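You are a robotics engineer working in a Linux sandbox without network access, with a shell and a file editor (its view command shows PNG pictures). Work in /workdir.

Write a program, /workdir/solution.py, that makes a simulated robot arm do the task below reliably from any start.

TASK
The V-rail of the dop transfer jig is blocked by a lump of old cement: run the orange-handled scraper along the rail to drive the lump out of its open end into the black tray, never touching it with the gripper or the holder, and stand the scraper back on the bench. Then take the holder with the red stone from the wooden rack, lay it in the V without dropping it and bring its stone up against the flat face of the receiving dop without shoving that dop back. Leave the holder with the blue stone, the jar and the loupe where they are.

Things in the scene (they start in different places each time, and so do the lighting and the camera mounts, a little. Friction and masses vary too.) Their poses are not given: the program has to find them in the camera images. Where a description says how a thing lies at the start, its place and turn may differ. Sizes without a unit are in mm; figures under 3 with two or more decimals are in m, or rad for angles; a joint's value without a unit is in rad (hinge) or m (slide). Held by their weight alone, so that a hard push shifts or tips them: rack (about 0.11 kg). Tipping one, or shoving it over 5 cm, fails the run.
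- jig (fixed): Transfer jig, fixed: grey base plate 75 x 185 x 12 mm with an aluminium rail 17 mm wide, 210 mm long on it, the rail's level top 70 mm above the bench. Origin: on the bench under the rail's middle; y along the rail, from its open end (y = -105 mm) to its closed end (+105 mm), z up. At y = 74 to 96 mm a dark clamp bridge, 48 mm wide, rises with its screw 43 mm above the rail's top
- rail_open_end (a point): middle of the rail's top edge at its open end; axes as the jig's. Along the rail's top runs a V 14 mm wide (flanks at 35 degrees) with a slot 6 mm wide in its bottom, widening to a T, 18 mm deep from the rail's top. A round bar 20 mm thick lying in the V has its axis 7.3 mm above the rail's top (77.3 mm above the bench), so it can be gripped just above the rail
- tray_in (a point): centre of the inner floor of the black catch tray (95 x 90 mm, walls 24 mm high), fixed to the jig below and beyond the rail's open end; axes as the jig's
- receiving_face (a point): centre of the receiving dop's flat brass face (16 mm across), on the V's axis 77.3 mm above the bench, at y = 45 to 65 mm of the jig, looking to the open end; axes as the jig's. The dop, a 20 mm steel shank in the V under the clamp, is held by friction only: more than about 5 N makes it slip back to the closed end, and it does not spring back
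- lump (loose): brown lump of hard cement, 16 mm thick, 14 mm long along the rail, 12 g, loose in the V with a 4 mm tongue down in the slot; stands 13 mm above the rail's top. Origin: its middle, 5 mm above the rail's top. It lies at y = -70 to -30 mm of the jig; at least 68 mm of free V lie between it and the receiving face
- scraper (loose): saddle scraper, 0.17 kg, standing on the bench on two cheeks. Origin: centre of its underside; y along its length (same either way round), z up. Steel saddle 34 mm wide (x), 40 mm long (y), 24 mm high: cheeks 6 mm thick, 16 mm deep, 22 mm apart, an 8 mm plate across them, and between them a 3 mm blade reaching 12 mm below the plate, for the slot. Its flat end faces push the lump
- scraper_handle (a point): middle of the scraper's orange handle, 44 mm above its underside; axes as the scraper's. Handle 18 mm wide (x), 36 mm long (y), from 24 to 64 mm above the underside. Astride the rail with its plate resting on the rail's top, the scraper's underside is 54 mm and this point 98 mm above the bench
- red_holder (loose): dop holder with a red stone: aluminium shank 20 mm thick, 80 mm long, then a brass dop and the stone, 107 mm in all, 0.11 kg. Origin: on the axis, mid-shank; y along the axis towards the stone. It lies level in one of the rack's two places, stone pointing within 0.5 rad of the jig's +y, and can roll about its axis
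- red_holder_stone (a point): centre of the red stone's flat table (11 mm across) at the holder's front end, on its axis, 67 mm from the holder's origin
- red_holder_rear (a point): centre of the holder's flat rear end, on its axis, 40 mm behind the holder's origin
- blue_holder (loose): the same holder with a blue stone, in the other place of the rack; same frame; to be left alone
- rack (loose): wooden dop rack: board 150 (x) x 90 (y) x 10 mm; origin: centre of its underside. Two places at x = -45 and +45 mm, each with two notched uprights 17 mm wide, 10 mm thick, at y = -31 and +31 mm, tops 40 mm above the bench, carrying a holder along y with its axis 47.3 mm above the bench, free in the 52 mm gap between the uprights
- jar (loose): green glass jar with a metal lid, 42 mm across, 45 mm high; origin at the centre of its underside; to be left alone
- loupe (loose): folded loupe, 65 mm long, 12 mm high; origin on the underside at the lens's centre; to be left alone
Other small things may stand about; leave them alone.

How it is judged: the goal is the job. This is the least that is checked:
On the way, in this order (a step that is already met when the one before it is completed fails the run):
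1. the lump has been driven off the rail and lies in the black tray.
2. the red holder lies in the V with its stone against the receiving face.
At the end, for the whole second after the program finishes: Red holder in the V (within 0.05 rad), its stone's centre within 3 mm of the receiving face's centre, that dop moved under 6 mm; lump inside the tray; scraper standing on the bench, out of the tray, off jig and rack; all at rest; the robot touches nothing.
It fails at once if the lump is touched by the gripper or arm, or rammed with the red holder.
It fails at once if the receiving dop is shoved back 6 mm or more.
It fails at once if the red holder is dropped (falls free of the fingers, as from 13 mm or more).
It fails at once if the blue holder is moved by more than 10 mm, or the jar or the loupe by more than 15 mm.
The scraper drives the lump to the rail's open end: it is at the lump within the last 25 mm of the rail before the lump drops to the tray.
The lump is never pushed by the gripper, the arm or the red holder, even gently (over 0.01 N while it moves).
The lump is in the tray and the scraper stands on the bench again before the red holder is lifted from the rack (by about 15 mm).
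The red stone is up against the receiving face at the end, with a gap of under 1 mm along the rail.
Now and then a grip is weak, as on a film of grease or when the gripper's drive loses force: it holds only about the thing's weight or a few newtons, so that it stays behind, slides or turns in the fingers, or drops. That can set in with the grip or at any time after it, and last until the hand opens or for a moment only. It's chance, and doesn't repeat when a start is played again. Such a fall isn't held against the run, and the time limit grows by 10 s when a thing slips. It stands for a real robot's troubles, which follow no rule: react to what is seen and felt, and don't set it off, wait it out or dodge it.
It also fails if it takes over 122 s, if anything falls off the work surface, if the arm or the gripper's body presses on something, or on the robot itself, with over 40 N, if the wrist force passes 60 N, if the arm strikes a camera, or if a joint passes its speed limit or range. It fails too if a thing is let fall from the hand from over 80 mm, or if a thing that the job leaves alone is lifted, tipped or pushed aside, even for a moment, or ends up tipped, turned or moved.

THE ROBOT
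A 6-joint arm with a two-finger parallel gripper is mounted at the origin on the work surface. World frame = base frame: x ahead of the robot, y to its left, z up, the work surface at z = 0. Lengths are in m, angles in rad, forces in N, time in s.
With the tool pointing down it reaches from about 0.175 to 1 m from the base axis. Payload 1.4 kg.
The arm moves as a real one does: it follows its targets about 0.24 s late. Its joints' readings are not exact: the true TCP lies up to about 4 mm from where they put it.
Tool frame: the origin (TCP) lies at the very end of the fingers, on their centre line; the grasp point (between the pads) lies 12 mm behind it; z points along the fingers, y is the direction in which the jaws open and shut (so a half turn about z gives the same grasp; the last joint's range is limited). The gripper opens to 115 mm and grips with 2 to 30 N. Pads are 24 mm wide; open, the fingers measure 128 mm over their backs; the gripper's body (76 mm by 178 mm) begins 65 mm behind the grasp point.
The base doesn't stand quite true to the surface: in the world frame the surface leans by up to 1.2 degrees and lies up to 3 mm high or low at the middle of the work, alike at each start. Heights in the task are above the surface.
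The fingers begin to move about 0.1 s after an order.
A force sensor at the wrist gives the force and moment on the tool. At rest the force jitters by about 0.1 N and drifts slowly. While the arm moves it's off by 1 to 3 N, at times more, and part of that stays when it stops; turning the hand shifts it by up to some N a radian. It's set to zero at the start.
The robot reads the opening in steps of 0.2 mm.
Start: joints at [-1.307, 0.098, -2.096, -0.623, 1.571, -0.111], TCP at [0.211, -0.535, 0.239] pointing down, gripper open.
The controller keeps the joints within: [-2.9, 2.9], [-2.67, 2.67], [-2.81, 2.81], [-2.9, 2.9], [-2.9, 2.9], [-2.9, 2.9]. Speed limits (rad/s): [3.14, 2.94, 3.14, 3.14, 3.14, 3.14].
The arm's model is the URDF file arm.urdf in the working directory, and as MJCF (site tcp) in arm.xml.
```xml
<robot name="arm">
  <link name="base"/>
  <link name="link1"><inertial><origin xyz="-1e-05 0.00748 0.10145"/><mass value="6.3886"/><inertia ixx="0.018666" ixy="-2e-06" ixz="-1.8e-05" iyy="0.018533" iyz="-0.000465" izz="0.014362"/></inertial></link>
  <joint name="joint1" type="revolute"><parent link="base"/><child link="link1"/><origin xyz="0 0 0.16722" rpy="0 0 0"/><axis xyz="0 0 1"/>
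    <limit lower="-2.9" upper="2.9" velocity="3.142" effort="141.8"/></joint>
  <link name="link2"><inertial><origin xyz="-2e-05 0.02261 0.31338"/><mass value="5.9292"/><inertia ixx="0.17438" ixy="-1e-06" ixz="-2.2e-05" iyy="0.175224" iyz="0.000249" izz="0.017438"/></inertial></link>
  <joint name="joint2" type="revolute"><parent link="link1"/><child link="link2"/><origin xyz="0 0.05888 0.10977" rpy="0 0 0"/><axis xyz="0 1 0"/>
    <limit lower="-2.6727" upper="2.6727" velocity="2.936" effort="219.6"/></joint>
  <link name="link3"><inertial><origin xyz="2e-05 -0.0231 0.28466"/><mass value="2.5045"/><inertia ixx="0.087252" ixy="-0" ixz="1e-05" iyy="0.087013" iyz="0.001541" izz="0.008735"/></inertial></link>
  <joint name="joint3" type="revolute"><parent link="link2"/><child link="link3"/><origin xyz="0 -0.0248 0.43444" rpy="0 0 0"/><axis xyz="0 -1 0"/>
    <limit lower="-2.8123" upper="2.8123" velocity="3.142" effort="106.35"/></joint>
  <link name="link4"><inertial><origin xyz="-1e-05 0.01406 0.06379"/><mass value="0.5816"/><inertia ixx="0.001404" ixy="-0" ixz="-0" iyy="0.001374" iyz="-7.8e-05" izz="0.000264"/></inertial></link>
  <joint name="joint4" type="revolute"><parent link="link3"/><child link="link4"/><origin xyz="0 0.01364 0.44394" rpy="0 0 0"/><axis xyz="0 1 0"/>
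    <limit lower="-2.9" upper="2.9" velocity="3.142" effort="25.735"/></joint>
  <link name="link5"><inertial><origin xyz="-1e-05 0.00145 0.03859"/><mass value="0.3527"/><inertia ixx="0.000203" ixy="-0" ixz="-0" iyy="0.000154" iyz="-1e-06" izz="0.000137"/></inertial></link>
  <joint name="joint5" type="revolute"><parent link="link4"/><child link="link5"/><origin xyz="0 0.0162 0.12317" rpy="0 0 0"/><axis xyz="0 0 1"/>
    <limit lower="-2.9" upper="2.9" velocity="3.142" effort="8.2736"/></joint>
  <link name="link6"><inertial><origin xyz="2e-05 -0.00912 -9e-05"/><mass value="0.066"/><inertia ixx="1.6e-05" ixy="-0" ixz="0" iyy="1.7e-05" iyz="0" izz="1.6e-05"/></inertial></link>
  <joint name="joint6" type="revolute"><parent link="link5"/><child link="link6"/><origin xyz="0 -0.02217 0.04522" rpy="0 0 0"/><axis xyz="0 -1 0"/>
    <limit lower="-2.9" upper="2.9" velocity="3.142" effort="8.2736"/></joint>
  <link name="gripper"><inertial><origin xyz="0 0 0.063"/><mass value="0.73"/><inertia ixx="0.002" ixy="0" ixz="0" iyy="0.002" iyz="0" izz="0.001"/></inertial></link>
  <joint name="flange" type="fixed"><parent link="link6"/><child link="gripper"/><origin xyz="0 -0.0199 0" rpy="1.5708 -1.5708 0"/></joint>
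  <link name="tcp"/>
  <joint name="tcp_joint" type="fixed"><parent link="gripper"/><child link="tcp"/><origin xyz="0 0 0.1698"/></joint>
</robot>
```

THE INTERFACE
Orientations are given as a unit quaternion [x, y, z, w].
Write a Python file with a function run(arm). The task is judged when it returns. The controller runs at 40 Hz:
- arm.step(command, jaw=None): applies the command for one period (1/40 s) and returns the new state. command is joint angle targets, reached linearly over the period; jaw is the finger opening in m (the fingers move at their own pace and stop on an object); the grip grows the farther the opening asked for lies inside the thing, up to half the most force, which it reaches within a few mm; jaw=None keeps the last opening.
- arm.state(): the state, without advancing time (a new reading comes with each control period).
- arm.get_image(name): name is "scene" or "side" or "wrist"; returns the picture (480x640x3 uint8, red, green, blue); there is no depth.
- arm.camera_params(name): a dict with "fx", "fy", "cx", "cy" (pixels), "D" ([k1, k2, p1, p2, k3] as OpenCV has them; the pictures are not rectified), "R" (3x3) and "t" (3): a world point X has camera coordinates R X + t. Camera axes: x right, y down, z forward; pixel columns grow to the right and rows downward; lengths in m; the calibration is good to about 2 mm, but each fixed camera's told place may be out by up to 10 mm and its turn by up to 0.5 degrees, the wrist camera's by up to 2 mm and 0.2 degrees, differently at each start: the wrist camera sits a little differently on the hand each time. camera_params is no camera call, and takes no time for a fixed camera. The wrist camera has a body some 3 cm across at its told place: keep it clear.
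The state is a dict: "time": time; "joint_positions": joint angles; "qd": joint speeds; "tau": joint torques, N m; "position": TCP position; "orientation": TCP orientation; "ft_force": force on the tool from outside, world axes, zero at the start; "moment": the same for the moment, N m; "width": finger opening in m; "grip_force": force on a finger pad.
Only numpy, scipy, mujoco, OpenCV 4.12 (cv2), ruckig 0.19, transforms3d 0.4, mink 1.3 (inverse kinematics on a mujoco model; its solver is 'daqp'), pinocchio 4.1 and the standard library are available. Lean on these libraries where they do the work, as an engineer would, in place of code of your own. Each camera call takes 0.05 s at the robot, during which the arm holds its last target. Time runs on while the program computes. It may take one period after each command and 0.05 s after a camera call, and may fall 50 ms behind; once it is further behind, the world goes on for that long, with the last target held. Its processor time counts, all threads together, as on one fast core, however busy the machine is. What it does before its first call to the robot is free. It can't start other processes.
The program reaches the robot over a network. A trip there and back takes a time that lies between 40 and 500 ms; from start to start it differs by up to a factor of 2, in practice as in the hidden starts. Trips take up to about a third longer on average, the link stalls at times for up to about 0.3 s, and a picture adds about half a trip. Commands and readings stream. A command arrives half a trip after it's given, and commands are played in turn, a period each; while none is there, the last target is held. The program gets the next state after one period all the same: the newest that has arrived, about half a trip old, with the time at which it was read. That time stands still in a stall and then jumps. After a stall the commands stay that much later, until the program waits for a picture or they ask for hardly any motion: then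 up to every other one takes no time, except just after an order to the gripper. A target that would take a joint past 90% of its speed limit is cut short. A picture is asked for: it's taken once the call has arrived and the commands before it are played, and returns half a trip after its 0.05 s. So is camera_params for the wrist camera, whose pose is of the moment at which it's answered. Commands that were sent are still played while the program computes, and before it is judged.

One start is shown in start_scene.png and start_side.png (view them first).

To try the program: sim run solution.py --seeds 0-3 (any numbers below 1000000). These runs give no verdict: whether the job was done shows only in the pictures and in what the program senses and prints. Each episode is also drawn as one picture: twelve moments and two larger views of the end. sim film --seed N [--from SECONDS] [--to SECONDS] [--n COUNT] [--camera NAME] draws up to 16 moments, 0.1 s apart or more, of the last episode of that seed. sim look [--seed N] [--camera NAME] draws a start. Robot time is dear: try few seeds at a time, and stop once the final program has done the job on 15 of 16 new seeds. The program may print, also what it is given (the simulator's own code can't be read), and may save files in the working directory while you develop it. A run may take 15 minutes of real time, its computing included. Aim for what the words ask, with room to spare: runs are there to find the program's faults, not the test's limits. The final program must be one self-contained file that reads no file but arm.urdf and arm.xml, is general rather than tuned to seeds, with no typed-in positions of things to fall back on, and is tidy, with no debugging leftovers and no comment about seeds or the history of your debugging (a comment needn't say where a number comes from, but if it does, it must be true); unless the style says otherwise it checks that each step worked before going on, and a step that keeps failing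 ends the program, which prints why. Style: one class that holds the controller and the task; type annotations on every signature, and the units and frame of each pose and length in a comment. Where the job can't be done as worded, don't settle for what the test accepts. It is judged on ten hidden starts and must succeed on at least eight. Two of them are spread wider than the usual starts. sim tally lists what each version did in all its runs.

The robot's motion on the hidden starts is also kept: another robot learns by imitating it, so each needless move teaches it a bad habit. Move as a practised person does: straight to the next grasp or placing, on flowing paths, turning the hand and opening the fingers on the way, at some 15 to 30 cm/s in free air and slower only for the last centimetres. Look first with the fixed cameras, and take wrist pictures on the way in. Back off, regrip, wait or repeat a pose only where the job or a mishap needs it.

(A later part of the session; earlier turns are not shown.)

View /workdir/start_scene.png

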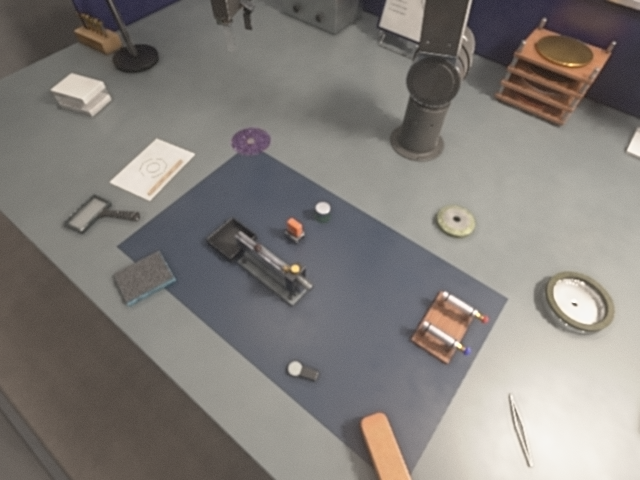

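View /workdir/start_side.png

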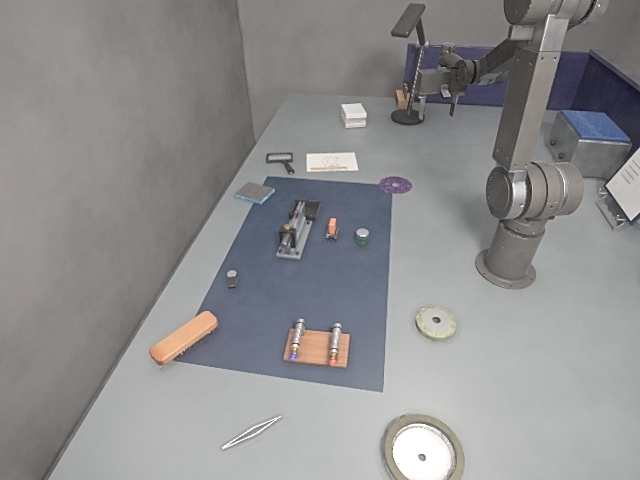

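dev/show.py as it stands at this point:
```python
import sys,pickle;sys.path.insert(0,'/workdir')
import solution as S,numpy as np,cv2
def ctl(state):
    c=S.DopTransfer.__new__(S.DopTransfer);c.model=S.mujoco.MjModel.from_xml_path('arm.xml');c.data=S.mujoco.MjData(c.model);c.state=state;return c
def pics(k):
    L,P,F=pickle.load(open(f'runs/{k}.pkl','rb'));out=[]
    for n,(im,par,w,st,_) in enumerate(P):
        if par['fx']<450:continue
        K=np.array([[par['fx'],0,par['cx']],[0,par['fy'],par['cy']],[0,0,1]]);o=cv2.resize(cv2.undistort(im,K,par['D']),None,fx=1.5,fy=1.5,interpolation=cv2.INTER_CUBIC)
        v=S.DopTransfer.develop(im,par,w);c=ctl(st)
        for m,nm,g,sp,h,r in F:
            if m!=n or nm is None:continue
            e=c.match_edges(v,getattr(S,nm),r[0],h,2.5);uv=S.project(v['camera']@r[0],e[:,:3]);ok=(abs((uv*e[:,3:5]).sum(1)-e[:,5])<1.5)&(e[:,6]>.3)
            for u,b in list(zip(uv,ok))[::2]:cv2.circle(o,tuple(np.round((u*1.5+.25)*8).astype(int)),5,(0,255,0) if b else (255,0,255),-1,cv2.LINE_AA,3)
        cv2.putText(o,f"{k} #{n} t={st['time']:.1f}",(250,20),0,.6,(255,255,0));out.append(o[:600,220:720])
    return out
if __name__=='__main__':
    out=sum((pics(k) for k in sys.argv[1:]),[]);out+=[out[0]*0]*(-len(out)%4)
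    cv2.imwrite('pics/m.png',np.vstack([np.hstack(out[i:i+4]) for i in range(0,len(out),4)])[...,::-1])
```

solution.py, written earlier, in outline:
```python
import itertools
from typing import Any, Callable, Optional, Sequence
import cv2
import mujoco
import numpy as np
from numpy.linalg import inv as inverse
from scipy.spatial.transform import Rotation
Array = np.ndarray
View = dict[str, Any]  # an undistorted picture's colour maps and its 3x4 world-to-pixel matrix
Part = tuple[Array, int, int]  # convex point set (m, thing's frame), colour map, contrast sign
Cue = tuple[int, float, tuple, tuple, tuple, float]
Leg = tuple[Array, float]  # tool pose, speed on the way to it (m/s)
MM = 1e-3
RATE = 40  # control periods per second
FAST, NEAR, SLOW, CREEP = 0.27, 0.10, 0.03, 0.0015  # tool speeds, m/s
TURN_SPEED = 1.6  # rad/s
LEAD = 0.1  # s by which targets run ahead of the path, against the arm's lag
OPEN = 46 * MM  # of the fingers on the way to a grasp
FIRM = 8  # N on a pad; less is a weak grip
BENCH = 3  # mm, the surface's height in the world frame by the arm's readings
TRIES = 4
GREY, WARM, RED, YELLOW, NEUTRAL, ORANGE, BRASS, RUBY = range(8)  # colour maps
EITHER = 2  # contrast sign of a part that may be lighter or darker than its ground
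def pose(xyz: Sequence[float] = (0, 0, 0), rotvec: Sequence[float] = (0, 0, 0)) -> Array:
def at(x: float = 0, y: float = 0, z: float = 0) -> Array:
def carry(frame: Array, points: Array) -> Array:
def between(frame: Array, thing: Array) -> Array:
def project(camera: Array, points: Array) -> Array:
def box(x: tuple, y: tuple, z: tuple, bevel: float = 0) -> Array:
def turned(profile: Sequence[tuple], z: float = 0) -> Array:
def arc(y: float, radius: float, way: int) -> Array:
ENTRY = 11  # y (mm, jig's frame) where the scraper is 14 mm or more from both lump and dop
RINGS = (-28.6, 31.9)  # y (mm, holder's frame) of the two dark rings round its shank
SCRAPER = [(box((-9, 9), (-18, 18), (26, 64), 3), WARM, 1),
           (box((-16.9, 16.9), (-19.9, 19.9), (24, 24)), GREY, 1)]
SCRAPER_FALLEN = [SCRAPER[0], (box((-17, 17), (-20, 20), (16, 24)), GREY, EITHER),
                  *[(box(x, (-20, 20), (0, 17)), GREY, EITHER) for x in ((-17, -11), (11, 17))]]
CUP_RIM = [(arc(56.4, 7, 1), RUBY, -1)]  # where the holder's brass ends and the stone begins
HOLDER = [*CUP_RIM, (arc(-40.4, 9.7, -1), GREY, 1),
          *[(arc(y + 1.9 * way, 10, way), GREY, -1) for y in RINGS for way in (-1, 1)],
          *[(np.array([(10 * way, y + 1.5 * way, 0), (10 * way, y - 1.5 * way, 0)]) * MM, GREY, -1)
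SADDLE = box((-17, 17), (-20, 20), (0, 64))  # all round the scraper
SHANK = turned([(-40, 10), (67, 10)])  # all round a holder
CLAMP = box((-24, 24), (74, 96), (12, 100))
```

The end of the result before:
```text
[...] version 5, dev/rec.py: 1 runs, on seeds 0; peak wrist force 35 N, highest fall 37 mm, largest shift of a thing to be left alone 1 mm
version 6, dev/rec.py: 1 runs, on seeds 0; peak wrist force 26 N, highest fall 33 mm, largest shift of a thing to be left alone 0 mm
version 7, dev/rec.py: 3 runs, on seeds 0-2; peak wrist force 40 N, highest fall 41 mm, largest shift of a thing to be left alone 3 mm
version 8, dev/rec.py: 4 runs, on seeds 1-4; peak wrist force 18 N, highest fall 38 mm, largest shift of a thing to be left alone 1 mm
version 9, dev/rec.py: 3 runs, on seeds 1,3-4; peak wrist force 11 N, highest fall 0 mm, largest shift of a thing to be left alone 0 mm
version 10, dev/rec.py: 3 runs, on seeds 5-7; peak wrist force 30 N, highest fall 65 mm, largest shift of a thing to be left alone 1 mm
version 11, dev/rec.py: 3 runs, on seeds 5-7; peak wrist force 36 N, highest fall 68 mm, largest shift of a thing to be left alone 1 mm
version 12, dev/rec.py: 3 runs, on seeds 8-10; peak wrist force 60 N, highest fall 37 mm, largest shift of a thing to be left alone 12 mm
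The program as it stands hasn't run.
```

```bash
cd /workdir && ls -lt runs | head -20; python dev/show.py 68512 82000; cat > dev/t10.py <<'E'
import sys,pickle,glob;sys.path.insert(0,'/workdir');sys.path.insert(0,'/workdir/dev')
import solution as S,numpy as np
from show import ctl
from scipy.spatial.transform import Rotation
def sh(T): return np.round(np.r_[T[:3,3]*1e3,np.degrees(Rotation.from_matrix(T[:3,:3]).as_euler('ZYX'))],1).tolist()
for f in sorted(glob.glob('runs/*.pkl')):
    L,P,F=pickle.load(open(f,'rb'))
    for n,(im,par,w,st,_) in enumerate(P):
        if par['fx']<450 or abs(st['width']-.018)>.001:continue
        c=ctl(st);v=S.DopTransfer.develop(im,par,w);g=c.tool()@np.linalg.inv(S.SCRAPER_GRIP)
        out=[]
        for z0 in (26,24):
            parts=[(S.box((-9,9),(-18,18),(z0,64),3),S.WARM,1),S.SCRAPER[1]]
            for sp in ((2,3,2,.3,.1,.3),(2,6,5,8,.1,.3)):
                r,s=c.fit(v,parts,g,sp);out.append((sh(np.linalg.inv(g)@r)[:3],round(s,2)))
        print(f[5:10],n,*out)
E
python dev/t10.py
```

View /workdir/pics/m.png

```text
total 104288
-rw-r--r-- 1 agent agent 11276075 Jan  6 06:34 82000.pkl
-rw-r--r-- 1 agent agent 10263823 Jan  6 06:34 68512.pkl
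-rw-r--r-- 1 agent agent 15454638 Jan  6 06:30 47407.pkl
-rw-r--r-- 1 agent agent 13361263 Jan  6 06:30 49039.pkl
-rw-r--r-- 1 agent agent  7988108 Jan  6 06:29 75570.pkl
-rw-r--r-- 1 agent agent  9099865 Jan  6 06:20 94649.pkl
-rw-r--r-- 1 agent agent 12096984 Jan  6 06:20 84242.pkl
-rw-r--r-- 1 agent agent  9062081 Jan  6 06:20 69693.pkl
-rw-r--r-- 1 agent agent  9079571 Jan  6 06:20 28592.pkl
-rw-r--r-- 1 agent agent  9087721 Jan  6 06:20 12769.pkl
12769 3 ([0.7, 1.4, 0.1], 0.82) ([0.7, 2.2, 0.2], 0.87) ([0.7, 1.5, 0.2], 0.87) ([0.7, 1.1, 0.0], 0.88)
12769 4 ([-0.1, 1.1, 0.3], 0.89) ([-0.1, 1.3, 0.5], 0.88) ([-0.1, 1.2, 0.3], 0.87) ([-0.1, 0.1, 0.7], 0.88)
28592 3 ([0.7, 0.7, 0.1], 0.97) ([0.7, 1.3, 0.5], 0.98) ([0.7, 0.8, 0.2], 0.98) ([0.7, 0.8, 0.2], 0.98)
28592 4 ([-0.0, 0.6, 0.2], 0.99) ([-0.0, 0.8, 0.4], 0.99) ([-0.0, 0.7, 0.3], 0.99) ([-0.0, 0.1, 0.4], 0.99)
47407 9 ([-1.0, -1.0, -0.2], 0.62) ([-0.6, 0.7, -1.7], 0.58) ([-1.0, -0.8, -0.1], 0.74) ([-0.5, 1.0, -1.6], 0.74)
47407 10 ([0.6, -1.3, -0.0], 0.87) ([0.5, -0.8, 0.4], 0.87) ([0.6, -1.2, 0.1], 0.85) ([0.6, -1.7, 0.3], 0.85)
49039 7 ([0.5, 0.8, 0.0], 0.72) ([0.6, 0.8, 1.2], 0.66) ([0.6, 0.9, 0.2], 0.73) ([0.6, -0.1, 1.3], 0.65)
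49039 8 ([-1.0, 0.3, -0.1], 0.87) ([-1.0, 0.2, -0.4], 0.83) ([-1.0, 0.4, -0.0], 0.66) ([-0.9, -0.2, 0.5], 0.8)
68512 3 ([1.4, 0.2, 0.0], 0.41) ([1.3, 0.8, -0.3], 0.52) ([1.4, 0.2, -0.0], 0.57) ([1.4, 0.8, -0.1], 0.63)
68512 4 ([0.0, -0.3, -0.4], 0.68) ([0.0, 0.2, -1.2], 0.7) ([-0.4, 0.2, -0.1], 0.68) ([-0.0, 0.0, -1.7], 0.73)
69693 3 ([0.2, 0.8, -0.3], 0.63) ([0.2, 1.7, -1.4], 0.65) ([0.3, 1.3, -0.0], 0.82) ([0.3, 2.0, 0.2], 0.77)
69693 4 ([-0.2, 0.6, -0.2], 0.87) ([-0.2, 0.8, -1.3], 0.87) ([-0.2, 0.6, -0.2], 0.66) ([-0.2, 1.0, -1.3], 0.66)
75570 5 ([0.7, -0.1, -0.0], 0.51) ([0.8, -0.2, -0.2], 0.52) ([0.7, -0.1, -0.0], 0.49) ([0.7, -0.1, -0.1], 0.49)
75570 6 ([0.1, 3.6, 0.6], 0.59) ([0.3, 2.0, 1.4], 0.63) ([0.2, 3.6, 0.6], 0.58) ([0.2, 2.1, 1.3], 0.61)
75570 7 ([-1.1, -0.3, 0.0], 0.23) ([-1.1, -0.3, 0.2], 0.21) ([-1.1, -0.3, 0.0], 0.22) ([-1.1, -0.3, 0.2], 0.21)
82000 4 ([-0.4, 0.5, -0.0], 0.62) ([-0.3, 1.1, -0.2], 0.65) ([-0.4, 0.6, -0.1], 0.73) ([-0.2, 1.0, -0.9], 0.74)
82000 5 ([-0.1, -0.5, 0.0], 0.91) ([-0.1, -1.0, 0.1], 0.91) ([-0.1, -0.3, 0.0], 0.85) ([-0.1, -1.0, 0.1], 0.85)
84242 3 ([-0.1, 1.0, -0.2], 0.63) ([-0.1, 1.9, -1.6], 0.63) ([-0.0, 1.3, -0.1], 0.7) ([-0.0, 1.8, -0.9], 0.74)
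84242 4 ([-0.3, 0.8, 0.1], 0.91) ([-0.3, 1.1, 0.1], 0.87) ([-0.3, 0.9, 0.2], 0.88) ([-0.3, 0.0, 0.5], 0.85)
94649 3 ([1.7, -0.4, 0.4], 0.73) ([1.6, -0.6, 1.2], 0.73) ([1.7, -0.3, 0.3], 0.83) ([1.6, -0.6, 1.2], 0.83)
94649 4 ([0.1, -0.5, 0.2], 0.93) ([-0.0, -0.5, 1.2], 0.91) ([0.1, -0.5, 0.3], 0.9) ([-0.0, -0.9, 1.2], 0.9)
```

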